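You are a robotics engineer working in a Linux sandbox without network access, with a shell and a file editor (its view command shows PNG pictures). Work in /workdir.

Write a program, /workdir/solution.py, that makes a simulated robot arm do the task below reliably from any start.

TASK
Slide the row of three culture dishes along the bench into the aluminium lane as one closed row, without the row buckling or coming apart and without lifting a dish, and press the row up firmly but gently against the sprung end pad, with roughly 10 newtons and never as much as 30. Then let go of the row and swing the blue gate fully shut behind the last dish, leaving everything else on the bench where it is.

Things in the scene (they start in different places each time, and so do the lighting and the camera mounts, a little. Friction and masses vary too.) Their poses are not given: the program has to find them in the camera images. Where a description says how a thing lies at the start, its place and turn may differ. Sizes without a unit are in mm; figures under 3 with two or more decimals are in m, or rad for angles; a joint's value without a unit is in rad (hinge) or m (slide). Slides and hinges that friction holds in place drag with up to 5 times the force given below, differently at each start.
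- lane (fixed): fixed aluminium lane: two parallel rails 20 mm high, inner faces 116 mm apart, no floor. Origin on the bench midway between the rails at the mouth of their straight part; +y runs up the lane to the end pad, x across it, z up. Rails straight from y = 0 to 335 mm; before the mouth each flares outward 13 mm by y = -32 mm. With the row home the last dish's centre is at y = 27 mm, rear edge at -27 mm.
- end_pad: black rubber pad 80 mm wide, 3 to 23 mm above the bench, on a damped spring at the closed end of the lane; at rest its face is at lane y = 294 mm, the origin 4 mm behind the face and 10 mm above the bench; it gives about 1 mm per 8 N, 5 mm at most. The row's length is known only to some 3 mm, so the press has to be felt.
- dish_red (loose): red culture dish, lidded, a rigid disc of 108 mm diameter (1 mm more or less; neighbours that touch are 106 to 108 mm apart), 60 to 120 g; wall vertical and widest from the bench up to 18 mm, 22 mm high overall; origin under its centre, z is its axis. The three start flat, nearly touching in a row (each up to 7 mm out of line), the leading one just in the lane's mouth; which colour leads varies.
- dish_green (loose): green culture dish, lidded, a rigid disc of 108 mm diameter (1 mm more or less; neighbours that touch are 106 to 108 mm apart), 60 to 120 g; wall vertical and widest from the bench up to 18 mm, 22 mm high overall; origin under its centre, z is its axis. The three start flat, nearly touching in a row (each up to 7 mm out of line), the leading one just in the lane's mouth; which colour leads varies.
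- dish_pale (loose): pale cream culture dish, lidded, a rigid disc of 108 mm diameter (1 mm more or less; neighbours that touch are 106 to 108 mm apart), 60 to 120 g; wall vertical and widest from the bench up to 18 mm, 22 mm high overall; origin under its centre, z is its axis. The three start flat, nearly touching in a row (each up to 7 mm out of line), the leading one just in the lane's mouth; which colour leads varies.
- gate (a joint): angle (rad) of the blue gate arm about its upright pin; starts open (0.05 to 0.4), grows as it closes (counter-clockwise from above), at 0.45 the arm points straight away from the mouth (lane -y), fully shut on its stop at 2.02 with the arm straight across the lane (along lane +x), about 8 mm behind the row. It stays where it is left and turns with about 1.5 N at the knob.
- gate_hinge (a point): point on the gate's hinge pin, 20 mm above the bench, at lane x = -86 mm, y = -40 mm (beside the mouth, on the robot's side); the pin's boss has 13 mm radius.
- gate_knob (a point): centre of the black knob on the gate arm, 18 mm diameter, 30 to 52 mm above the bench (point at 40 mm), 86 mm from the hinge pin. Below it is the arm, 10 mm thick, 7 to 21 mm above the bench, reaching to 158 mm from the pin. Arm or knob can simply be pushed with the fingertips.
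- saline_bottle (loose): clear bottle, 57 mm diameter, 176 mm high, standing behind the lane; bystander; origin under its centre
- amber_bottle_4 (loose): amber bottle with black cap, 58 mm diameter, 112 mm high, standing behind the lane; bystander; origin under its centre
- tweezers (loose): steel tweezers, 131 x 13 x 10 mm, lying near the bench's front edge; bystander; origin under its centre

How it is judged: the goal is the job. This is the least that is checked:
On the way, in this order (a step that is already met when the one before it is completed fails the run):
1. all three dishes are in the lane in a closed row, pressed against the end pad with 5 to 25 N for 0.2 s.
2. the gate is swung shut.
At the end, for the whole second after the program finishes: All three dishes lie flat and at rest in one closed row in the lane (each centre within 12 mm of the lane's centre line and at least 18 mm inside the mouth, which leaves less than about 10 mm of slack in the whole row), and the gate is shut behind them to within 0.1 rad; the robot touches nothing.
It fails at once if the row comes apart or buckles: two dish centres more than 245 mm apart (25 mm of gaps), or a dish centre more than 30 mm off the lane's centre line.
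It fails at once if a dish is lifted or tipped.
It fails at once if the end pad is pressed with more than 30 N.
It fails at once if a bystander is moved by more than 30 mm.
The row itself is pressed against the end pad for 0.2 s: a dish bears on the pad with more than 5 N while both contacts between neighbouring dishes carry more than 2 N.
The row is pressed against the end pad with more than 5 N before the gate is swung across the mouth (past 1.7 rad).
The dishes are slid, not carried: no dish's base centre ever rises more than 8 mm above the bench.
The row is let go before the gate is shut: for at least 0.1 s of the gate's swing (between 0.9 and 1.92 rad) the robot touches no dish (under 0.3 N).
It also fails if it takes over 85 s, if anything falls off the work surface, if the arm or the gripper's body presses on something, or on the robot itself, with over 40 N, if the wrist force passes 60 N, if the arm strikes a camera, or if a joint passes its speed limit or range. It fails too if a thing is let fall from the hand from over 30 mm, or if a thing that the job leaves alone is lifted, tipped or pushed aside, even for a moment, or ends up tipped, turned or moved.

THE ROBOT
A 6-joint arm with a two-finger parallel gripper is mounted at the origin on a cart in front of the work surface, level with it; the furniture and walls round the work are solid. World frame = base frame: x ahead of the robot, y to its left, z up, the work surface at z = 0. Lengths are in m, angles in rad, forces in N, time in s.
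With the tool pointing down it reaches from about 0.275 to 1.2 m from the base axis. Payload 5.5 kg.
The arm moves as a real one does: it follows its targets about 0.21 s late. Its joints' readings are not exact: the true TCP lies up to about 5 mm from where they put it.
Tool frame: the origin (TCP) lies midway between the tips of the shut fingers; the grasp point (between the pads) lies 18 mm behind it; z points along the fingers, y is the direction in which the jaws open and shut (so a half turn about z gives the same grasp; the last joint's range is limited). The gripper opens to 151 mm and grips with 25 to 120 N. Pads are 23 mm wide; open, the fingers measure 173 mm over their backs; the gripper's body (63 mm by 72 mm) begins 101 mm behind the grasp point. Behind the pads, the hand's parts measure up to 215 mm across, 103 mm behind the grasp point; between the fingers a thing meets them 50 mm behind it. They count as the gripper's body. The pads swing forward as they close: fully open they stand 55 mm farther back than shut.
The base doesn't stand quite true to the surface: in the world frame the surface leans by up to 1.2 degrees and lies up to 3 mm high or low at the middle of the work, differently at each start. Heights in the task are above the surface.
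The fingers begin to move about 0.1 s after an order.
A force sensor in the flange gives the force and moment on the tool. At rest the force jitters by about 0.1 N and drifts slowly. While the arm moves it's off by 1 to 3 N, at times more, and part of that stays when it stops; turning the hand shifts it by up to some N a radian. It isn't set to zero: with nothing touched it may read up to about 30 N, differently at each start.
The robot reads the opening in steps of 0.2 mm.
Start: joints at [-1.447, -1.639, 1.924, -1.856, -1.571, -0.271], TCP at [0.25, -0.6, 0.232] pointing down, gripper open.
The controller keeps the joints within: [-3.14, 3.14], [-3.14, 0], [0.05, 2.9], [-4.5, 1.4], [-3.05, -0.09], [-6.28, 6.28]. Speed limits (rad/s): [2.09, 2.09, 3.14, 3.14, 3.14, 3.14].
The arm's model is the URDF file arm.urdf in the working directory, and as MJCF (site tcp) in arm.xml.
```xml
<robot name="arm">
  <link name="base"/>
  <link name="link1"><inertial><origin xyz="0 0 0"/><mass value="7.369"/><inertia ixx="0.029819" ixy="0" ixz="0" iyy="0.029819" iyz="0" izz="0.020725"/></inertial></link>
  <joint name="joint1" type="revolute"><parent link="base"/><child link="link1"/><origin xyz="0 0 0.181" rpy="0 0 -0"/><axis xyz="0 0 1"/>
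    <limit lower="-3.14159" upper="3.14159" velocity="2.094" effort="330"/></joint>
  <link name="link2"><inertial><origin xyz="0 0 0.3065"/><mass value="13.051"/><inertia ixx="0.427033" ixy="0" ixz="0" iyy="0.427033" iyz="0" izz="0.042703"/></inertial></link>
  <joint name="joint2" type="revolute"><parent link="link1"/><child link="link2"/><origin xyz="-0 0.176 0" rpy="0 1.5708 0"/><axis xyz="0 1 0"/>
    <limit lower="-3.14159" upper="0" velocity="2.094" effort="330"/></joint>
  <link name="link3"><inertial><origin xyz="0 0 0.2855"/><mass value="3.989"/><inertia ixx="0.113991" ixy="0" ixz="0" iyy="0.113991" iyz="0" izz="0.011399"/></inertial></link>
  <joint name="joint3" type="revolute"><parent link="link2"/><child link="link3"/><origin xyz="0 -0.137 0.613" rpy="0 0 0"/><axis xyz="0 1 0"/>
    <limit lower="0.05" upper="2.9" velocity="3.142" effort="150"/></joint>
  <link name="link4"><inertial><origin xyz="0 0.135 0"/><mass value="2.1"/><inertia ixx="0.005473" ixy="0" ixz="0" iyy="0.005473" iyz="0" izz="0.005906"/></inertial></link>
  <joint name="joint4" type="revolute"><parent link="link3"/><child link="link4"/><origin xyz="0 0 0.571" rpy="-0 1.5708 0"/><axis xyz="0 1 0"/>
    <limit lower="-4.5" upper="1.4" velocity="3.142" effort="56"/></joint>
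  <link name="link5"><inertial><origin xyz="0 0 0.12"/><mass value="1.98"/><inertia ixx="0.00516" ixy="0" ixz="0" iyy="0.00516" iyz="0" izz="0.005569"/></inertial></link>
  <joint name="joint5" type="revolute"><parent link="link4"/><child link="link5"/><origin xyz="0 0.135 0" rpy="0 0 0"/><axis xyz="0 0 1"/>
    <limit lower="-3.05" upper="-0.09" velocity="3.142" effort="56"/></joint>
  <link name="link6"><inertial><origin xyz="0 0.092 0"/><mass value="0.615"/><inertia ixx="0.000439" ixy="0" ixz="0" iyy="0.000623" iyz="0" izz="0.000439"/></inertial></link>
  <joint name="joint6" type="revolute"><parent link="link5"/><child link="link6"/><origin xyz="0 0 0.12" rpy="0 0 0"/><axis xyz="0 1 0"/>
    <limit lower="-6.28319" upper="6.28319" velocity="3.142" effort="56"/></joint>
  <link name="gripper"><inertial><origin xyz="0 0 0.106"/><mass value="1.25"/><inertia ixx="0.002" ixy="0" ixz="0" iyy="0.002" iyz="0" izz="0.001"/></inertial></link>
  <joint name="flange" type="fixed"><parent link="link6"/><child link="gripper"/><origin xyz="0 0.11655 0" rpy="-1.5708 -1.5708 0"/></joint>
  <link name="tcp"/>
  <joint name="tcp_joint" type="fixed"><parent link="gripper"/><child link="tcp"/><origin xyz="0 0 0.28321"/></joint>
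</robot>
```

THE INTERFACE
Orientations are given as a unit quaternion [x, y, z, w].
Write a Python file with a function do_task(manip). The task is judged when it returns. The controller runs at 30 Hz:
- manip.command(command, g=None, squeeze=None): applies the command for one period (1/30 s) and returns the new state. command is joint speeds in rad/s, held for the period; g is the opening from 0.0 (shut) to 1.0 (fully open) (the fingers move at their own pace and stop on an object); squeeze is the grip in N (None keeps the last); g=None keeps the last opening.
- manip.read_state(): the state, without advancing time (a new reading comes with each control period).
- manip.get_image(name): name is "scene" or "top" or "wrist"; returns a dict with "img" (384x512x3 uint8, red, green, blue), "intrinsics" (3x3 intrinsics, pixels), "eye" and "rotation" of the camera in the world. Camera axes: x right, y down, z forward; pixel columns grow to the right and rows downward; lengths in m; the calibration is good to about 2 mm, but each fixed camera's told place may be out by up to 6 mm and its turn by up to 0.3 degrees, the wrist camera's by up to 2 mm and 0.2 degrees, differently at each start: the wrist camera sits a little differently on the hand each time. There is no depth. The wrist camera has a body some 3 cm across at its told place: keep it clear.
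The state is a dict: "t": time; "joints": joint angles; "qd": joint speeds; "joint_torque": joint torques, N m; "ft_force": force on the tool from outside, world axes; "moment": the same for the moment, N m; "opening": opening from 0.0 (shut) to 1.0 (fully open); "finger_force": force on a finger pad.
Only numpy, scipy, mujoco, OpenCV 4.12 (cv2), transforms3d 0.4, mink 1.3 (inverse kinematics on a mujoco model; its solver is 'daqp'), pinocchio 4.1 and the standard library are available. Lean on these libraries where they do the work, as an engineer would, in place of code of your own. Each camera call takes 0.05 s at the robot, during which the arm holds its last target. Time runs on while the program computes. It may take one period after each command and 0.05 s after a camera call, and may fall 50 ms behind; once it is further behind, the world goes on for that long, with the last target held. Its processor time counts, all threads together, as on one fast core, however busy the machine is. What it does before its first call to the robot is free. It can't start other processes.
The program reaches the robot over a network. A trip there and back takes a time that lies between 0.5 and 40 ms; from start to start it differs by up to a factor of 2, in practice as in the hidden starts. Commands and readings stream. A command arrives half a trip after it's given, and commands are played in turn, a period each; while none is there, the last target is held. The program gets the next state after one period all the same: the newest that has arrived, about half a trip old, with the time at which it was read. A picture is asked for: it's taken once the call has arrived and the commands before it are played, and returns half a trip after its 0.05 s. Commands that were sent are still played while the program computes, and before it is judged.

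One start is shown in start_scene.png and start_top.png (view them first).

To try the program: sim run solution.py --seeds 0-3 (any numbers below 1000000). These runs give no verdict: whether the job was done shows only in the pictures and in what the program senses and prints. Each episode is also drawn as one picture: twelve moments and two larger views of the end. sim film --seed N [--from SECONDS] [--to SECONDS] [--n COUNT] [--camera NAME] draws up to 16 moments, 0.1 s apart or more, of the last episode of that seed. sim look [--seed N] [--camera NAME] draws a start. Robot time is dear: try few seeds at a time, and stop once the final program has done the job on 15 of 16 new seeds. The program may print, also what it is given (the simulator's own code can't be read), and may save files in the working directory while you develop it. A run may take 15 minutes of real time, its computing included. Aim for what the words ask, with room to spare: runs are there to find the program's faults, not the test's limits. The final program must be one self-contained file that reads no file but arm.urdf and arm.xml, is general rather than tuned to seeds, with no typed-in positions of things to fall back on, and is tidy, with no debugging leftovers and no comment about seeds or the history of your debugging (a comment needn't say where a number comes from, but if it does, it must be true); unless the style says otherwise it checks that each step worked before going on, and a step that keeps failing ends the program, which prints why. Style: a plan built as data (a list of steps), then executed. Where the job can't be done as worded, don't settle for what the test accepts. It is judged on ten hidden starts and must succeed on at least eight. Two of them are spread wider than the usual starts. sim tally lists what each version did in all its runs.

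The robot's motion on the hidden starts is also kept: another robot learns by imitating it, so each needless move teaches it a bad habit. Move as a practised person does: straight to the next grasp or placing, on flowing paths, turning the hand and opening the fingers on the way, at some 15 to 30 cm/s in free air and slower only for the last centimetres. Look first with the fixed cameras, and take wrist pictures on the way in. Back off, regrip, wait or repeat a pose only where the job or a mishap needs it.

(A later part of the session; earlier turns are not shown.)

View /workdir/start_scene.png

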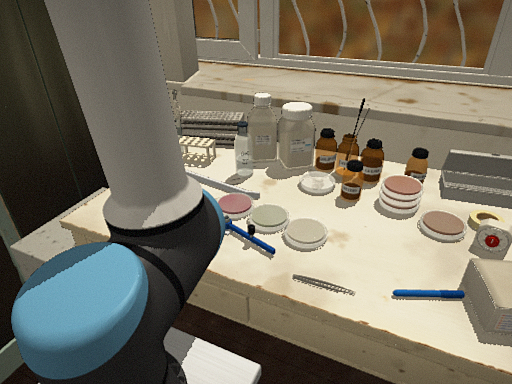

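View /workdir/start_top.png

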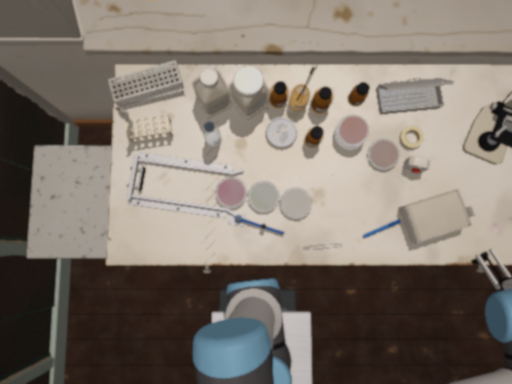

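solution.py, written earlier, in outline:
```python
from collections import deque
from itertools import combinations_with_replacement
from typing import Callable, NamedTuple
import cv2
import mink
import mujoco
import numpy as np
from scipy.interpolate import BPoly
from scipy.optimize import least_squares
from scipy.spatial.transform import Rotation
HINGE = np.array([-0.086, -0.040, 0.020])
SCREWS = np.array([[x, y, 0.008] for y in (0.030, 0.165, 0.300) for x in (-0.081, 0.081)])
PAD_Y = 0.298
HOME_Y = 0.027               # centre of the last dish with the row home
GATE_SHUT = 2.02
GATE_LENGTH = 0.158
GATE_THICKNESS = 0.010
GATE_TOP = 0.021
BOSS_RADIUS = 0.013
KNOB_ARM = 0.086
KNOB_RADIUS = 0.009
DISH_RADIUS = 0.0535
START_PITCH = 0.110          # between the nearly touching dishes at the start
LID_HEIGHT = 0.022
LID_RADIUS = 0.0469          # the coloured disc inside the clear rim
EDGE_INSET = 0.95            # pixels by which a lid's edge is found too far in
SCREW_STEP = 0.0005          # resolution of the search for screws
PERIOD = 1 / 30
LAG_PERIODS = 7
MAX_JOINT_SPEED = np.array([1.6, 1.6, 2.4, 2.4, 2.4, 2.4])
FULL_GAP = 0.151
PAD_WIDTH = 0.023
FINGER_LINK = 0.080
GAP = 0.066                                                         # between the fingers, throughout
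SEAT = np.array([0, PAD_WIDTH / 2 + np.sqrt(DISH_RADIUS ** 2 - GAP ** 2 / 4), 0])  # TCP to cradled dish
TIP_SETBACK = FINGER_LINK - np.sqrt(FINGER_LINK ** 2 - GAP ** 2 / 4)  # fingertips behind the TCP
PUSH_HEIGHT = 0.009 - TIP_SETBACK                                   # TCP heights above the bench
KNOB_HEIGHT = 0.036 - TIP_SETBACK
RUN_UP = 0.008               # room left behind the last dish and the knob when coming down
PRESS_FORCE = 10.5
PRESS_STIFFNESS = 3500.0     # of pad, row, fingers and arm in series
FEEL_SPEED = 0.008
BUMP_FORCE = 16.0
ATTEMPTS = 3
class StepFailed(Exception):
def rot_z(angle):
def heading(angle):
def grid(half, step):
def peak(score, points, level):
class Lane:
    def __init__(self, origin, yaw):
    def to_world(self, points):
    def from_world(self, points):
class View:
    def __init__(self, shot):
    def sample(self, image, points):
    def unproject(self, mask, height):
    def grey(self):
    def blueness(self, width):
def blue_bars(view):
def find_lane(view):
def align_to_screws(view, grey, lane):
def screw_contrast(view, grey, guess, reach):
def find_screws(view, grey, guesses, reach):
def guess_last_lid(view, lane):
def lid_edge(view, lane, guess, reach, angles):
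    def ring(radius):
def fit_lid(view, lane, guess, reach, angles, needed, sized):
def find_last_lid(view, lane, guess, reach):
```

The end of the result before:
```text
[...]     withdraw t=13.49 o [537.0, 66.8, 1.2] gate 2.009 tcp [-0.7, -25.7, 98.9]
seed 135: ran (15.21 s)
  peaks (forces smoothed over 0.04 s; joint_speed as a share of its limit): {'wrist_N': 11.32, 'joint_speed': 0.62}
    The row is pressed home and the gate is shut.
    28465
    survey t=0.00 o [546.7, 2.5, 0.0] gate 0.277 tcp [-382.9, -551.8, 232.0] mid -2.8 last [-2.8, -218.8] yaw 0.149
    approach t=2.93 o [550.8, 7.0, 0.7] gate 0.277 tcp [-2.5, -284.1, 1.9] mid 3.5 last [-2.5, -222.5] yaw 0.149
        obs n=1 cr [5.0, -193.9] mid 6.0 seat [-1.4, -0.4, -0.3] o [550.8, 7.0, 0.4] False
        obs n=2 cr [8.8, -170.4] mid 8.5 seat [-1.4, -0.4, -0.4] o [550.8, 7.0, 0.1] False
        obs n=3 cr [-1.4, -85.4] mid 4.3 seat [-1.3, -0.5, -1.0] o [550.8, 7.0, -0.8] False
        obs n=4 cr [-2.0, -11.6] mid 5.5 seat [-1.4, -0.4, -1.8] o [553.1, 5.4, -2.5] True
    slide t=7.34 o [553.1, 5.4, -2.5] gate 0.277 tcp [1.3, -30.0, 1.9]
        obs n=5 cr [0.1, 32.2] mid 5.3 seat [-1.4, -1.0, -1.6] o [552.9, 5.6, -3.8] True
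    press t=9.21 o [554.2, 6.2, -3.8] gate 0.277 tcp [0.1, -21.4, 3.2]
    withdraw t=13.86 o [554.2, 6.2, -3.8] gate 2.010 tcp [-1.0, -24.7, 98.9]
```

```bash
cd /workdir; cat > forces.py <<'E'
from solution import *
import pickle,sys,glob,os
for f in sorted(glob.glob('data/r_*'),key=os.path.getmtime)[-int(sys.argv[1]):]:
    L=pickle.load(open(f,'rb')); S=np.array(L['steps'])
    if 'withdraw' not in L: print(f,'incomplete'); continue
    F=S[:,11:14]@rot_z(L['yaw']); a,s,p,k,w=[L[n] for n in('approach','slide','press','reach knob','swing')]
    free=np.median(F[p+11:p+16],0); P=free[1]-F[s-6:p+10,1]; P0=np.median(F[s-12:s,1])-F[s:p+10,1]
    print(f[7:-4],'slide max',abs(F[a:s]-np.median(F[a-8:a],0)).max(0).round(1),'at slide end %.1f'%P[:6].mean(),'press peak %.1f / %.1f, >5N for %.2f s'%(P.max(),P0.max(),(P0>5).sum()/30),'xz',(F[p-1]-free)[[0,2]].round(1),'gate drag %.1f stop %.1f'%(F[-1,1]-F[w-8,1],F[-1,1]-F[w-3:w+5,1].min()),'gap',np.ptp(S[a:,14]*151).round(1))
E
python forces.py 12; sim film --seed 151 --from 1.2 --to 3.6 --n 12 --camera scene
```

```text
29969 slide max [1.4 3.2 3.1] at slide end 1.3 press peak 11.8 / 10.4, >5N for 0.87 s xz [-0.5 -0. ] gate drag 5.0 stop 11.6 gap 0.0
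82180 slide max [1.5 3.  2. ] at slide end 1.2 press peak 10.4 / 9.2, >5N for 0.93 s xz [ 0.3 -0.3] gate drag 3.8 stop 12.1 gap 0.0
31411 slide max [1.6 1.9 1.6] at slide end 0.5 press peak 11.0 / 10.5, >5N for 0.83 s xz [1.6 0.2] gate drag 4.7 stop 13.2 gap 0.0
69762 slide max [1.3 2.5 3.1] at slide end 0.8 press peak 11.5 / 10.3, >5N for 0.83 s xz [-0.9 -0.2] gate drag 4.5 stop 12.6 gap 0.0
33249 slide max [2.  3.6 2.6] at slide end 1.4 press peak 11.4 / 10.3, >5N for 0.90 s xz [-2.   0.3] gate drag 2.6 stop 9.7 gap 0.0
34563 slide max [2.2 2.3 2.3] at slide end 0.5 press peak 11.2 / 10.5, >5N for 0.83 s xz [-0.4  0. ] gate drag 5.1 stop 13.1 gap 0.0
27572 slide max [2.1 2.9 1.3] at slide end 1.4 press peak 11.5 / 10.0, >5N for 0.87 s xz [-1.3  1.5] gate drag 2.4 stop 10.3 gap 0.0
24639 slide max [1.7 3.4 2.1] at slide end 0.8 press peak 10.9 / 10.5, >5N for 0.83 s xz [-0.5 -0.2] gate drag 1.5 stop 10.6 gap 0.0
47133 slide max [1.6 2.2 2. ] at slide end 1.2 press peak 11.7 / 10.3, >5N for 0.90 s xz [-1.3  1.1] gate drag 1.5 stop 9.6 gap 0.0
78011 slide max [1.8 2.9 3.8] at slide end 1.7 press peak 12.0 / 10.5, >5N for 0.93 s xz [-1.3  0.6] gate drag 1.9 stop 9.2 gap 0.0
76216 slide max [1.3 2.3 1.3] at slide end 1.1 press peak 11.5 / 10.4, >5N for 0.90 s xz [-1.1  0.4] gate drag 4.2 stop 13.6 gap 0.0
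28465 slide max [1.9 2.1 2.2] at slide end 2.0 press peak 12.5 / 10.6, >5N for 0.90 s xz [-1.9 -0.4] gate drag 1.8 stop 9.6 gap 0.0
picture: /workdir/pics/part_0_151.png
```

View /workdir/pics/part_0_151.png

```bash
cd /workdir; cat solution.py
```

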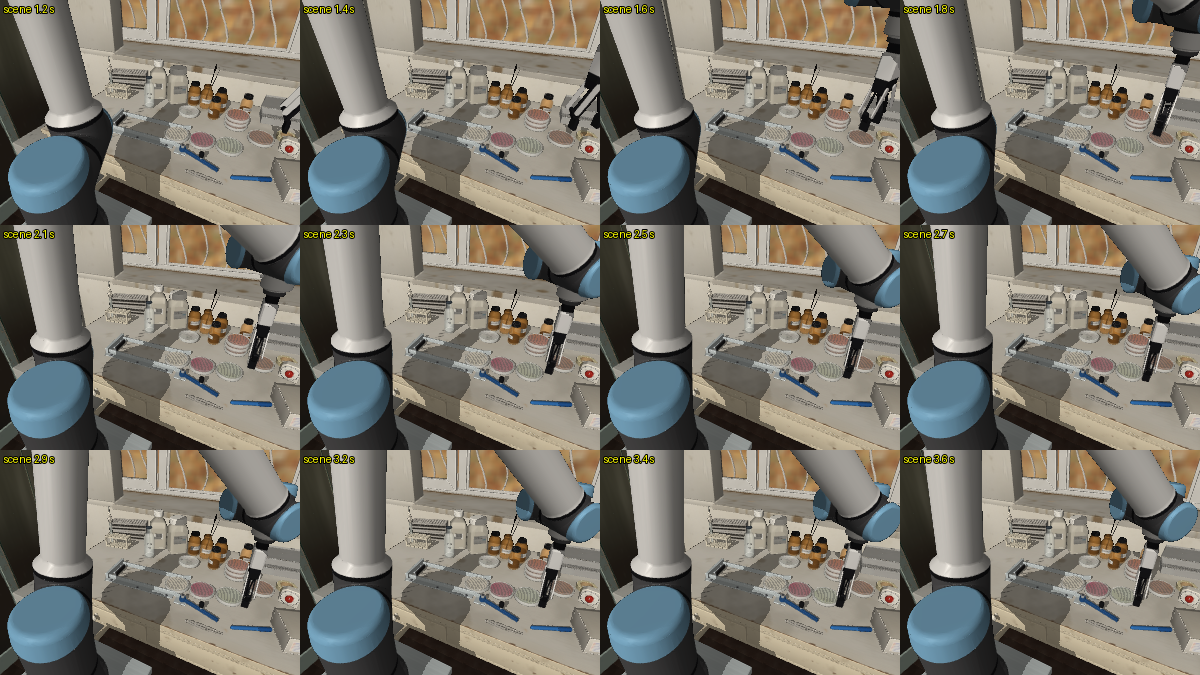

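```text
"""Slide a row of three culture dishes into the lane, press it home and shut the gate.

The half-open fingers cradle the back of the last dish, so that it cannot escape sideways.
The top camera gives the layout; wrist pictures taken on the move give the exact position, the
height of the bench and the state of the row. The end pad and the gate's stop are felt.
"""
from collections import deque
from itertools import combinations_with_replacement
from typing import Callable, NamedTuple

import cv2
import mink
import mujoco
import numpy as np
from scipy.interpolate import BPoly
from scipy.optimize import least_squares
from scipy.spatial.transform import Rotation

# The work, in the lane frame: x across the lane, y towards the end pad, z up (m, rad, N).
HINGE = np.array([-0.086, -0.040, 0.020])
SCREWS = np.array([[x, y, 0.008] for y in (0.030, 0.165, 0.300) for x in (-0.081, 0.081)])
PAD_Y = 0.298
HOME_Y = 0.027               # centre of the last dish with the row home
GATE_SHUT = 2.02
GATE_LENGTH = 0.158
GATE_THICKNESS = 0.010
GATE_TOP = 0.021
BOSS_RADIUS = 0.013
KNOB_ARM = 0.086
KNOB_RADIUS = 0.009
DISH_RADIUS = 0.0535
START_PITCH = 0.110          # between the nearly touching dishes at the start
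LID_HEIGHT = 0.022
LID_RADIUS = 0.0469          # the coloured disc inside the clear rim

# Perception.
EDGE_INSET = 0.95            # pixels by which a lid's edge is found too far in
SCREW_STEP = 0.0005          # resolution of the search for screws

# The robot.
PERIOD = 1 / 30
LAG_PERIODS = 7
MAX_JOINT_SPEED = np.array([1.6, 1.6, 2.4, 2.4, 2.4, 2.4])
FULL_GAP = 0.151
PAD_WIDTH = 0.023
FINGER_LINK = 0.080

# How the job is done.
GAP = 0.066                                                         # between the fingers, throughout
SEAT = np.array([0, PAD_WIDTH / 2 + np.sqrt(DISH_RADIUS ** 2 - GAP ** 2 / 4), 0])  # TCP to cradled dish
TIP_SETBACK = FINGER_LINK - np.sqrt(FINGER_LINK ** 2 - GAP ** 2 / 4)  # fingertips behind the TCP
PUSH_HEIGHT = 0.009 - TIP_SETBACK                                   # TCP heights above the bench
KNOB_HEIGHT = 0.036 - TIP_SETBACK
RUN_UP = 0.008               # room left behind the last dish and the knob when coming down
PRESS_FORCE = 10.5
PRESS_STIFFNESS = 3500.0     # of pad, row, fingers and arm in series
FEEL_SPEED = 0.008
BUMP_FORCE = 16.0
ATTEMPTS = 3


class StepFailed(Exception):
    """A step did not achieve what it is for."""


def rot_z(angle):
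    c, s = np.cos(angle), np.sin(angle)
    return np.array([[c, -s, 0], [s, c, 0], [0, 0, 1]])


def heading(angle):
    """Horizontal unit vector(s)."""
    return np.stack([np.cos(angle), np.sin(angle), np.zeros_like(angle)], -1)


def grid(half, step):
    """Horizontal offsets filling a rectangle of the given half size(s), shape (rows, columns, 3)."""
    counts = np.rint(np.broadcast_to(half, 2) / step)
    x, y = np.meshgrid(*(np.arange(-n, n + 1) * step for n in counts))
    return np.stack([x, y, np.zeros_like(x)], -1)


def peak(score, points, level):
    """Centroid of the points whose score exceeds `level` times the highest."""
    weight = np.maximum(score - level * score.max(), 0)
    return np.tensordot(weight, points, weight.ndim) / weight.sum()


class Lane:
    """The lane's frame in the world."""

    def __init__(self, origin, yaw):
        self.origin, self.yaw = np.array(origin, float), yaw

    def to_world(self, points):
        return points @ rot_z(self.yaw).T + self.origin

    def from_world(self, points):
        return (points - self.origin) @ rot_z(self.yaw)


class View:
    """One camera picture with its calibration."""

    def __init__(self, shot):
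        self.rgb = shot["img"].astype(np.float32)
        self.intrinsics = np.asarray(shot["intrinsics"])
        self.eye = np.asarray(shot["eye"])
        self.axes = Rotation.from_quat(shot["rotation"]).as_matrix()

    def sample(self, image, points):
        """Values of an image where world points appear in it; NaN outside the picture."""
        rays = (points.reshape(-1, points.shape[-2], 3) - self.eye) @ (self.axes @ self.intrinsics.T)
        pixels = (rays[..., :2] / rays[..., 2:]).astype(np.float32)
        values = cv2.remap(image, pixels, None, cv2.INTER_LINEAR, borderValue=(np.nan,) * 3)
        return values.reshape(points.shape[:-1] + image.shape[2:])

    def unproject(self, mask, height):
        """World points at a given height behind the pixels of a mask."""
        rows, cols = np.nonzero(mask)
        rays = np.c_[cols, rows, np.ones(len(rows))] @ np.linalg.inv(self.intrinsics).T @ self.axes.T
        return self.eye + rays * (height - self.eye[2]) / rays[:, 2:]

    def grey(self):
        return np.log(cv2.cvtColor(self.rgb, cv2.COLOR_RGB2GRAY) + 10)

    def blueness(self, width):
        """How much bluer than their surroundings things under `width` pixels wide are."""
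        red, _, blue = cv2.split(cv2.GaussianBlur(self.rgb, (0, 0), 0.7))
        return cv2.morphologyEx((blue - red) / (blue + red + 40), cv2.MORPH_TOPHAT,
                                np.ones((width, width), np.uint8))


# ---------------------------------------------------------------- perception

def blue_bars(view):
    """Middle and direction of each thin blue thing as long as the gate, which its knob may cut in two."""
    blueness = view.blueness(15)
    for threshold in (0.07, 0.11, 0.16):
        mask = (blueness > threshold).astype(np.uint8)
        labels = cv2.connectedComponents(mask)[1][mask > 0]
        pixels, sizes = view.unproject(mask, HINGE[2]), np.bincount(labels)
        pieces = [pixels[labels == label] for label in np.flatnonzero((sizes > 12) & (sizes < 600))]
        for first, second in combinations_with_replacement(pieces, 2):
            if np.linalg.norm(first[0] - second[0]) > GATE_LENGTH:
                continue
            points = np.r_[first, second]
            mean = points.mean(0)
            axis, normal, _ = np.linalg.svd(points - mean, full_matrices=False)[2]
            along, across = (points - mean) @ axis, (points - mean) @ normal
            if 0.15 < np.ptp(along) < 0.19 and across.std() < 0.008:
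                yield mean + axis * (along.min() + along.max()) / 2, axis


def find_lane(view):
    """Lane frame from the top picture: a blue bar with the black pad in the right place."""
    grey = view.grey()
    pad = np.linspace([-0.042, PAD_Y, 0.02], [0.042, PAD_Y, 0.02], 22)
    on_and_around = [(0, -0.003), (0, 0), (0, 0.003), (0, -0.025), (-0.085, 0), (0.085, 0)]
    strips = np.stack([pad + [dx, dy, 0] for dx, dy in on_and_around]) - HINGE
    best, lane = 0.15, None
    for middle, axis in blue_bars(view):
        for arm in (axis, -axis):
            hinge = middle - arm * (GATE_LENGTH - BOSS_RADIUS) / 2
            yaws = np.arctan2(arm[1], arm[0]) + GATE_SHUT - np.arange(-0.15, 0.65, 0.005)
            turns = Rotation.from_rotvec(np.outer(yaws, [0, 0, 1])).as_matrix()
            shade = view.sample(grey, hinge + strips @ turns.transpose(0, 2, 1)[:, None]).mean(-1)
            contrast = np.nan_to_num(shade[:, 3:].min(1) - shade[:, :3].min(1))
            if contrast.max() > best:
                best, yaw = contrast.max(), yaws[contrast.argmax()]
                lane = Lane(hinge - rot_z(yaw) @ HINGE, yaw)
    if lane is None:
        raise StepFailed("no gate and end pad in the top picture")
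    return align_to_screws(view, grey, lane)


def align_to_screws(view, grey, lane):
    """The lane frame, shifted and turned about the hinge to put the rails' screws on dark spots."""
    shifts, turns = grid(0.006, SCREW_STEP).reshape(-1, 3), np.linspace(-0.045, 0.045, 61)
    hinge, reach, total = lane.to_world(HINGE), 0.025, 0
    for screw in lane.to_world(SCREWS):
        _, contrast = screw_contrast(view, grey, screw, reach)
        moves = shifts + turns[:, None, None] * np.cross([0, 0, 1], screw - hinge)
        cells = np.rint((moves + reach) / SCREW_STEP).astype(int)
        total += np.clip(contrast, 0, 0.3)[cells[..., 1], cells[..., 0]]
    if total.max() < 0.3:
        return lane
    turn, shift = np.unravel_index(total.argmax(), total.shape)
    yaw = lane.yaw + turns[turn]
    return Lane(hinge + shifts[shift] - rot_z(yaw) @ HINGE, yaw)


def screw_contrast(view, grey, guess, reach):
    """Offsets round a guess, and how much darker each is than everything on a small ring about it."""
    margin = 16
    offsets = grid(reach + margin * SCREW_STEP, SCREW_STEP)
    smooth = cv2.GaussianBlur(np.nan_to_num(view.sample(grey, guess + offsets)), (0, 0), 3)
    ring = cv2.circle(np.zeros((29, 29), np.uint8), (14, 14), 13, 1)
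    inner = np.s_[margin:-margin, margin:-margin]
    return offsets[inner], (cv2.erode(smooth, ring) - smooth)[inner]


def find_screws(view, grey, guesses, reach):
    """The common offset at which there is a dark spot by every guess, or None."""
    offsets, contrasts = zip(*(screw_contrast(view, grey, guess, reach) for guess in guesses))
    contrast = np.min(contrasts, axis=0)
    return peak(contrast, offsets[0], 0.5) if contrast.max() > 0.06 else None


def guess_last_lid(view, lane):
    """Rough centre of the last lid (lane frame), counted back from the red one in the top picture.

    The other two lids are too pale to be told from shadows at that distance.
    """
    step = 0.002
    points = np.array([0, -0.09, LID_HEIGHT]) + grid(0.24, step)
    red, green, _ = cv2.split(np.log(np.nan_to_num(view.sample(view.rgb, lane.to_world(points))) + 10))
    radius = np.linalg.norm(grid(0.058, step), axis=-1)
    disc, rim = radius < LID_RADIUS, (radius > LID_RADIUS) & (radius < 0.058)
    score = cv2.filter2D(red - green, -1, disc / disc.sum() - rim / rim.sum())
    allowed = (abs(points[..., 0]) < 0.04) & (abs(points[..., 1] + 0.09) < 0.17)
    if score[allowed].max() < 0.05:
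        raise StepFailed("no red dish before the lane's mouth")
    centre = peak(score[allowed], points[allowed], 0.8)
    behind = np.clip(round((centre[1] + 0.205) / START_PITCH), 0, 2)
    return centre - [0, behind * START_PITCH, 0]


def lid_edge(view, lane, guess, reach, angles):
    """Rough centre of a lid within `reach` (across, along) of a guess, and points on the edge
    between its coloured disc and its clear rim; all in the lane frame, at the guessed height."""
    # The rim is bluer than any of the discs, but not brighter in every light.
    blue = np.log(cv2.GaussianBlur(view.rgb, (0, 0), 0.8) + 10) @ np.float32([-0.35, -0.35, 1])
    spokes = heading(angles)
    step, margin = 0.001, 52
    points = guess + grid(np.add(reach, margin * step), step)
    patch = view.sample(blue, lane.to_world(points))
    centres = points[margin:-margin, margin:-margin]
    shifted = np.lib.stride_tricks.sliding_window_view(patch, centres.shape[:2])

    def ring(radius):
        cols, rows = (margin + np.rint(spokes[::2, :2] * radius / step).astype(int)).T
        return shifted[rows, cols]

    best, centre, radius = -np.inf, None, None
    for r in LID_RADIUS + np.array([-0.0022, -0.001, 0.0002]):
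        deep, inside, rim = ring(r - 0.005), ring(r - 0.002), ring(r + 0.0014)
        score = np.nan_to_num(np.clip(rim - inside, -0.05, 0.05) - np.minimum(abs(inside - deep), 0.05)).sum(0)
        if score.max() > best:
            best, centre, radius = score.max(), centres.reshape(-1, 3)[score.argmax()], r
    radii = radius + np.linspace(-0.003, 0.003, 25)
    profile = view.sample(blue, lane.to_world(centre + spokes[:, None] * radii[:, None]))
    rise = profile[:, 4:] - profile[:, :-4]
    clear = np.nan_to_num(rise.max(1)) > 0.011
    weight = np.maximum(rise[clear] - 0.7 * rise[clear].max(1, keepdims=True), 0)
    inset = EDGE_INSET * (view.eye[2] - guess[2]) / view.intrinsics[0, 0]
    return centre, centre + spokes[clear] * (weight @ radii[2:-2] / weight.sum(1) + inset)[:, None]


def fit_lid(view, lane, guess, reach, angles, needed, sized):
    """Centre of a lid (lane frame), or None. If `sized`, its size also gives its distance."""
    centre, points = lid_edge(view, lane, guess, reach, angles)
    if len(points) < needed:
        return None
    fit = least_squares(
        lambda p: np.linalg.norm(points[:, :2] - p[:2], axis=1) - (p[2] if sized else LID_RADIUS),
        [*centre[:2], LID_RADIUS] if sized else centre[:2], loss="soft_l1", f_scale=0.0003)
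    if np.sum(abs(fit.fun) < 0.0006) < needed:
        return None
    centre, eye = np.array([*fit.x[:2], guess[2]]), lane.from_world(view.eye)
    return eye + (centre - eye) * LID_RADIUS / fit.x[2] if sized else centre


def find_last_lid(view, lane, guess, reach):
    return fit_lid(view, lane, guess, reach, np.linspace(0, 2 * np.pi, 96, endpoint=False), 45, sized=True)


def find_middle_lid(view, lane, last):
    """Only the rear arc of the middle dish is in the wrist picture."""
    rear_arc = -np.pi / 2 + np.linspace(-0.9, 0.9, 48)
    return fit_lid(view, lane, last + [0, 2 * DISH_RADIUS, 0], (0.022, 0.005), rear_arc, 18, sized=False)


def find_gate_tip(view, lane, angle):
    """How far (world) the tip of the open gate arm lies from where the lane frame puts it, or None."""
    axes = rot_z(angle - GATE_SHUT)
    mask = (view.blueness(41) > 0.13).astype(np.uint8)
    labels = cv2.connectedComponents(mask)[1][mask > 0]
    points = (lane.from_world(view.unproject(mask, lane.origin[2] + GATE_TOP)) - HINGE) @ axes
    near = (abs(points[:, 0] - GATE_LENGTH + 0.02) < 0.05) & (abs(points[:, 1]) < 0.04)
    if near.sum() < 100:
        return None
    along, across, _ = points[labels == np.bincount(labels[near]).argmax()].T
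    tip = np.percentile(along, 99.5)
    outer_edge = np.percentile(across[along > tip - 0.04], 3)
    return rot_z(lane.yaw) @ axes @ [tip - GATE_LENGTH, outer_edge + GATE_THICKNESS / 2, 0]


def find_gate_angle(view, lane, width):
    """Angle of the blue arm about the hinge."""
    angles = np.arange(-0.3, 2.4, 0.01)
    radii = np.linspace(0.03, 0.15, 40)[:, None]
    points = HINGE - [0, 0, 0.006] + heading(angles - GATE_SHUT)[:, None] * radii
    score = np.nan_to_num(view.sample(view.blueness(width), lane.to_world(points))).mean(1)
    if score.max() - np.median(score) < 0.03:
        raise StepFailed("the gate arm is not to be seen")
    near = abs(angles - angles[score.argmax()]) < 0.2
    return float(peak(score[near], angles[near], 0.6))


# -------------------------------------------------------------------- motion

class Arm:
    """Streams targets for the TCP, with the tool pointing down; `yaw` is the camera's side."""

    def __init__(self, manip):
        self.manip = manip
        self.kinematics = mink.Configuration(mujoco.MjModel.from_xml_path("arm.xml"))
        self.task = mink.FrameTask("tcp", "site", position_cost=1.0, orientation_cost=1.0)
        self.state = manip.read_state()
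        self.joints = np.array(self.state["joints"])
        self.position, self.yaw = self.pose(self.joints)
        self.forces = deque([self.state["ft_force"]], maxlen=15)
        self.trail = deque([self.position], maxlen=LAG_PERIODS + 1)

    def pose(self, joints):
        self.kinematics.update(joints)
        frame = self.kinematics.get_transform_frame_to_world("tcp", "site")
        axes = frame.rotation().as_matrix()
        return frame.translation(), np.arctan2(axes[1, 0], axes[0, 0])

    def force(self, periods=1):
        """Force on the tool, as the median of the latest readings."""
        return np.median(list(self.forces)[-periods:], axis=0)

    def step(self, position, yaw):
        """Move the target for one period."""
        axes = mink.SO3.from_matrix(rot_z(yaw) @ np.diag([1.0, -1.0, -1.0]))
        self.task.set_target(mink.SE3.from_rotation_and_translation(axes, position))
        self.kinematics.update(self.joints)
        for _ in range(2):
            self.kinematics.integrate_inplace(mink.solve_ik(self.kinematics, [self.task], 1.0, "daqp", 1e-9), 1.0)
        speeds = (self.kinematics.q - self.joints) / PERIOD
        speeds /= max(1.0, np.max(abs(speeds) / MAX_JOINT_SPEED))
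        self.joints = self.joints + speeds * PERIOD
        self.position, self.yaw = position, yaw
        self.state = self.manip.command(speeds, g=GAP / FULL_GAP)
        self.forces.append(self.state["ft_force"])
        self.trail.append(position)

    def guard(self, unloaded=None, limit=BUMP_FORCE):
        """On an unexpected force, take the target back to just short of where the hand is."""
        load = self.force() - (self.force(15) if unloaded is None else unloaded)
        size = np.linalg.norm(load)
        if size > limit:
            position, yaw = self.pose(self.state["joints"])
            for _ in range(LAG_PERIODS):
                self.step(position + 0.003 * load / size, yaw)
            raise StepFailed(f"the hand met {size:.0f} N where nothing should be")


def travel(length, speed, speed_up, slow_down, end_speed=0.01):
    """Fractions of a path's length covered after each period."""
    done = now = 0.0
    while done < length:
        now = min(speed, now + speed_up * PERIOD, np.sqrt(end_speed ** 2 + 2 * slow_down * (length - done)))
        done = min(length, done + now * PERIOD)
        yield done / length


def curve(controls, *pace):
    """(fraction, point) after each period along a Bezier curve; `pace` as for `travel`."""
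    spline, knots = BPoly(np.array(controls)[:, None], [0, 1]), np.linspace(0, 1, 200)
    lengths = np.r_[0, np.cumsum(np.linalg.norm(np.diff(spline(knots), axis=0), axis=1))]
    for fraction in travel(lengths[-1], *pace):
        yield fraction, spline(np.interp(fraction * lengths[-1], lengths, knots))


def ease(fraction):
    fraction = np.clip(fraction, 0, 1)
    return fraction * fraction * (3 - 2 * fraction)


def turn_towards(yaw, goal):
    return (goal - yaw + np.pi) % (2 * np.pi) - np.pi


def up(height):
    return np.array([0, 0, height])


# --------------------------------------------------------------------- steps

class Job:
    """What is known about the work, and the steps that act on it."""

    def __init__(self, manip):
        self.manip = manip
        self.arm = Arm(manip)
        self.lane = self.gate_angle = None
        self.last = None                    # centre of the last lid before the push (lane frame)
        self.middle_x = None                # how far the middle dish is off the centre line
        self.mount = None                   # TCP in the wrist camera's frame
        self.seats = []                     # the cradled dish relative to the TCP, as seen
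        self.unloaded = None                # force reading just before the row meets the pad
        self.lane_fixed = False             # whether the wrist camera has seen the lane itself

    def look(self, camera="wrist"):
        return View(self.manip.get_image(camera))

    def forward(self):
        return heading(self.lane.yaw + np.pi / 2)

    def seat(self):
        """Where the camera sees a cradled dish; it differs from SEAT by the camera's mounting error."""
        if len(self.seats) < 3:
            return SEAT
        return SEAT + np.clip(np.median(self.seats, axis=0) - SEAT, -0.004, 0.004) * [1, 1, 0]

    def survey(self):
        top = self.look("top")
        wrist = self.look()
        self.mount = (self.arm.position - wrist.eye) @ wrist.axes
        self.lane = find_lane(top)
        self.last = guess_last_lid(top, self.lane)
        self.middle_x = self.last[0]
        self.gate_angle = find_gate_angle(top, self.lane, 15)

    def landing(self):
        return self.lane.to_world((self.last - SEAT) * [1, 1, 0] + [0, -RUN_UP, PUSH_HEIGHT])

    def measure_row(self, view, guess, reach):
        """The last lid's centre, or None; also updates the height of the bench and the middle dish."""
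        lid = find_last_lid(view, self.lane, guess, reach[:2])
        if lid is None or abs(lid[2] - LID_HEIGHT) > reach[2]:
            return None
        self.lane.origin[2] += lid[2] - LID_HEIGHT
        lid[2] = LID_HEIGHT
        middle = find_middle_lid(view, self.lane, lid)
        if middle is not None:
            self.middle_x = middle[0]
        return lid

    def locate(self):
        """Place the lane, by its gate, and the row as the wrist camera sees them; True if both are seen."""
        view = self.look()
        error = find_gate_tip(view, self.lane, self.gate_angle)
        if error is None:
            return False
        self.lane.origin += error
        lid = self.measure_row(view, self.last, (0.028, 0.016, 0.02))
        if lid is not None:
            self.last = lid
        return lid is not None

    def approach(self):
        """Come down behind the last dish, correcting the aim from wrist pictures on the way."""
        arm = self.arm
        start, goal, yaw = arm.position, self.landing(), arm.yaw
        turn = turn_towards(yaw, self.lane.yaw + np.pi / 2 - 1.0) + 1.0   # a near half turn goes anticlockwise
        via = (start + goal) / 2 * [1, 1, 0] + up(0.23)
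        shift, look_height, found = np.zeros(3), 0.12, False
        for fraction, point in curve([start, via, goal + up(0.24), goal], 0.29, 0.7, 0.25, 0.02):
            shift += 0.2 * (self.landing() - goal - shift)
            arm.step(point + shift, yaw + turn * ease(fraction / 0.85))
            arm.guard()
            if fraction > 0.5 and 0.02 < point[2] < look_height:
                found |= self.locate()
                if not found and look_height < 0.08:
                    raise StepFailed("the wrist camera does not find the gate and the last dish")
                look_height -= 0.075 if found else 0.025

    def observe(self):
        """Update the lane, the height of the bench and the middle dish from a wrist picture."""
        view, lane = self.look(), self.lane
        hand = view.eye + view.axes @ self.mount
        guess = (lane.from_world(hand) + self.seat()) * [1, 1, 0] + up(LID_HEIGHT)
        lid = self.measure_row(view, guess, (0.012, 0.012, 0.008))
        if lid is not None:
            self.seats.append(lid - lane.from_world(hand))
        if guess[1] > -0.07:
            error = find_screws(view, view.grey(), lane.to_world(SCREWS[:2]), 0.005 if self.lane_fixed else 0.015)
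            if error is not None:
                lane.origin += error
                self.lane_fixed = True

    def cradle(self):
        """Where the arm's target puts the last dish (lane frame); z is the TCP's height."""
        return self.lane.from_world(self.arm.position) + self.seat()

    def slide(self):
        """Push the row to just short of the pad, steering the middle dish with the last."""
        arm, contact_y = self.arm, self.last[1]
        unloaded, speed = arm.force(8), 0.015
        look_ys = [y for y in (contact_y + 0.025, contact_y + 0.05, -0.09, -0.018, 0.005) if y > self.cradle()[1]]
        while True:
            x, y, z = self.cradle()
            left = HOME_Y - (0.004 if self.lane_fixed else 0.015) - y
            if left <= 0:
                break
            # Slow at first touch, steady until the middle dish is between the rails, then brisk.
            limit = 0.035 if y < contact_y + 0.004 else 0.06 if y < -0.12 else 0.10
            speed = min(limit, speed + 0.2 * PERIOD, FEEL_SPEED + 2.5 * left)
            # Pushing from a little outside the middle dish heads it for the centre line.
            line = np.clip(1.5 * self.middle_x, -0.018, 0.018) * (1 - ease((y + 0.17) / 0.045))
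            slope = np.clip((line - x) / 0.009, -0.8, 0.8) if y > contact_y - 0.004 else 0.0
            move = (speed * np.array([slope, 1, 0]) / np.hypot(slope, 1) + up(4 * (PUSH_HEIGHT - z))) * PERIOD
            arm.step(arm.position + rot_z(self.lane.yaw) @ move, arm.yaw)
            arm.guard(unloaded, 12.0)
            if look_ys and y > look_ys[0] and not self.lane_fixed:
                look_ys.pop(0)
                self.observe()
                if abs(self.middle_x) > 0.03:
                    raise StepFailed("the row has buckled")
        self.unloaded = arm.force(12)

    def press(self):
        """Lean on the row until it has borne on the pad with PRESS_FORCE for a moment."""
        arm, forward, held = self.arm, self.forward(), 0
        for _ in range(round(6 / PERIOD)):
            force = (self.unloaded - arm.force(2)) @ forward
            held = held + 1 if abs(force - PRESS_FORCE) < 2.5 else 0
            if held * PERIOD > 0.4:
                break
            if self.cradle()[1] > HOME_Y + 0.02:
                raise StepFailed("the end pad is not felt")
            under_way = (arm.position - arm.trail[0]) @ forward
            to_go = (PRESS_FORCE - force) / PRESS_STIFFNESS - under_way
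            arm.step(arm.position + forward * np.clip(0.25 * to_go, -0.0005, FEEL_SPEED * PERIOD), arm.yaw)
            arm.guard(self.unloaded, 22.0)
        else:
            raise StepFailed("the force on the end pad does not settle")
        self.observe()
        if self.cradle()[1] < HOME_Y - 0.006:
            raise StepFailed("the row has stopped short of home")
        self.lane.origin -= rot_z(self.lane.yaw) @ (self.seat() - SEAT)   # take the camera's error out

    def knob_pose(self, angle):
        """TCP position and yaw with the knob between the fingers, against the trailing one."""
        along = angle - GATE_SHUT
        point = HINGE + KNOB_ARM * heading(along) + (GAP / 2 - KNOB_RADIUS) * heading(along + np.pi / 2)
        return self.lane.to_world(point * [1, 1, 0] + up(KNOB_HEIGHT)), self.lane.yaw + along + np.pi

    def reach_knob(self):
        """Let go of the row and arch over to straddle the knob."""
        arm = self.arm
        self.gate_angle -= RUN_UP / KNOB_ARM
        goal, goal_yaw = self.knob_pose(self.gate_angle)
        start, yaw = arm.position, arm.yaw
        back = start - 0.025 * heading(yaw)
        over = goal + up(0.06)
        controls = [start, back, np.r_[back[:2], over[2]], over, over, goal]
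        for fraction, point in curve(controls, 0.2, 0.5, 0.4, 0.02):
            arm.step(point, yaw + turn_towards(yaw, goal_yaw) * ease(fraction))
            if fraction > 0.2:
                arm.guard(limit=BUMP_FORCE + PRESS_FORCE / 2)

    def swing(self):
        """Take the knob round and feel for the stop."""
        arm, start = self.arm, self.gate_angle
        sweep = GATE_SHUT - 0.002 / KNOB_ARM - start
        for fraction in travel(sweep * KNOB_ARM, 0.13, 0.2, 0.15, FEEL_SPEED):
            arm.step(*self.knob_pose(start + sweep * fraction))
            arm.guard()
        drag = np.inf
        for angle in np.arange(start + sweep, GATE_SHUT + 0.1, FEEL_SPEED * PERIOD / KNOB_ARM):
            arm.step(*self.knob_pose(angle))
            drag = min(drag, -arm.force(5) @ self.forward())
            if -arm.force() @ self.forward() > drag + 3.5:
                break

    def withdraw(self):
        """Lift clear of the knob and see that the gate is shut."""
        arm = self.arm
        start, yaw = arm.position, arm.yaw
        back = start - 0.012 * self.forward()
        for _, point in curve([start, back, back + up(0.07)], 0.2, 0.6, 0.6):
            arm.step(point, yaw)
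        self.gate_angle = find_gate_angle(self.look(), self.lane, 41)
        if self.gate_angle < GATE_SHUT - 0.06:
            raise StepFailed(f"the gate stands at {self.gate_angle:.2f} rad")


class Step(NamedTuple):
    name: str
    action: Callable         # raises StepFailed if it has not done its part
    retry_from: str


PLAN = [
    Step("survey", Job.survey, retry_from="survey"),
    Step("approach", Job.approach, retry_from="approach"),
    Step("slide", Job.slide, retry_from="slide"),
    Step("press", Job.press, retry_from="press"),
    Step("reach knob", Job.reach_knob, retry_from="reach knob"),
    Step("swing", Job.swing, retry_from="swing"),
    Step("withdraw", Job.withdraw, retry_from="reach knob"),
]


def do_task(manip):
    cv2.setNumThreads(1)
    job = Job(manip)
    names = [step.name for step in PLAN]
    failures = dict.fromkeys(names, 0)
    index = 0
    while index < len(PLAN):
        step = PLAN[index]
        try:
            step.action(job)
            index += 1
        except StepFailed as reason:
            failures[step.name] += 1
            print(f"Step '{step.name}' failed: {reason}.")
            if failures[step.name] == ATTEMPTS:
                print("Giving up.")
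                return
            index = names.index(step.retry_from)
    print("The row is pressed home and the gate is shut.")
```

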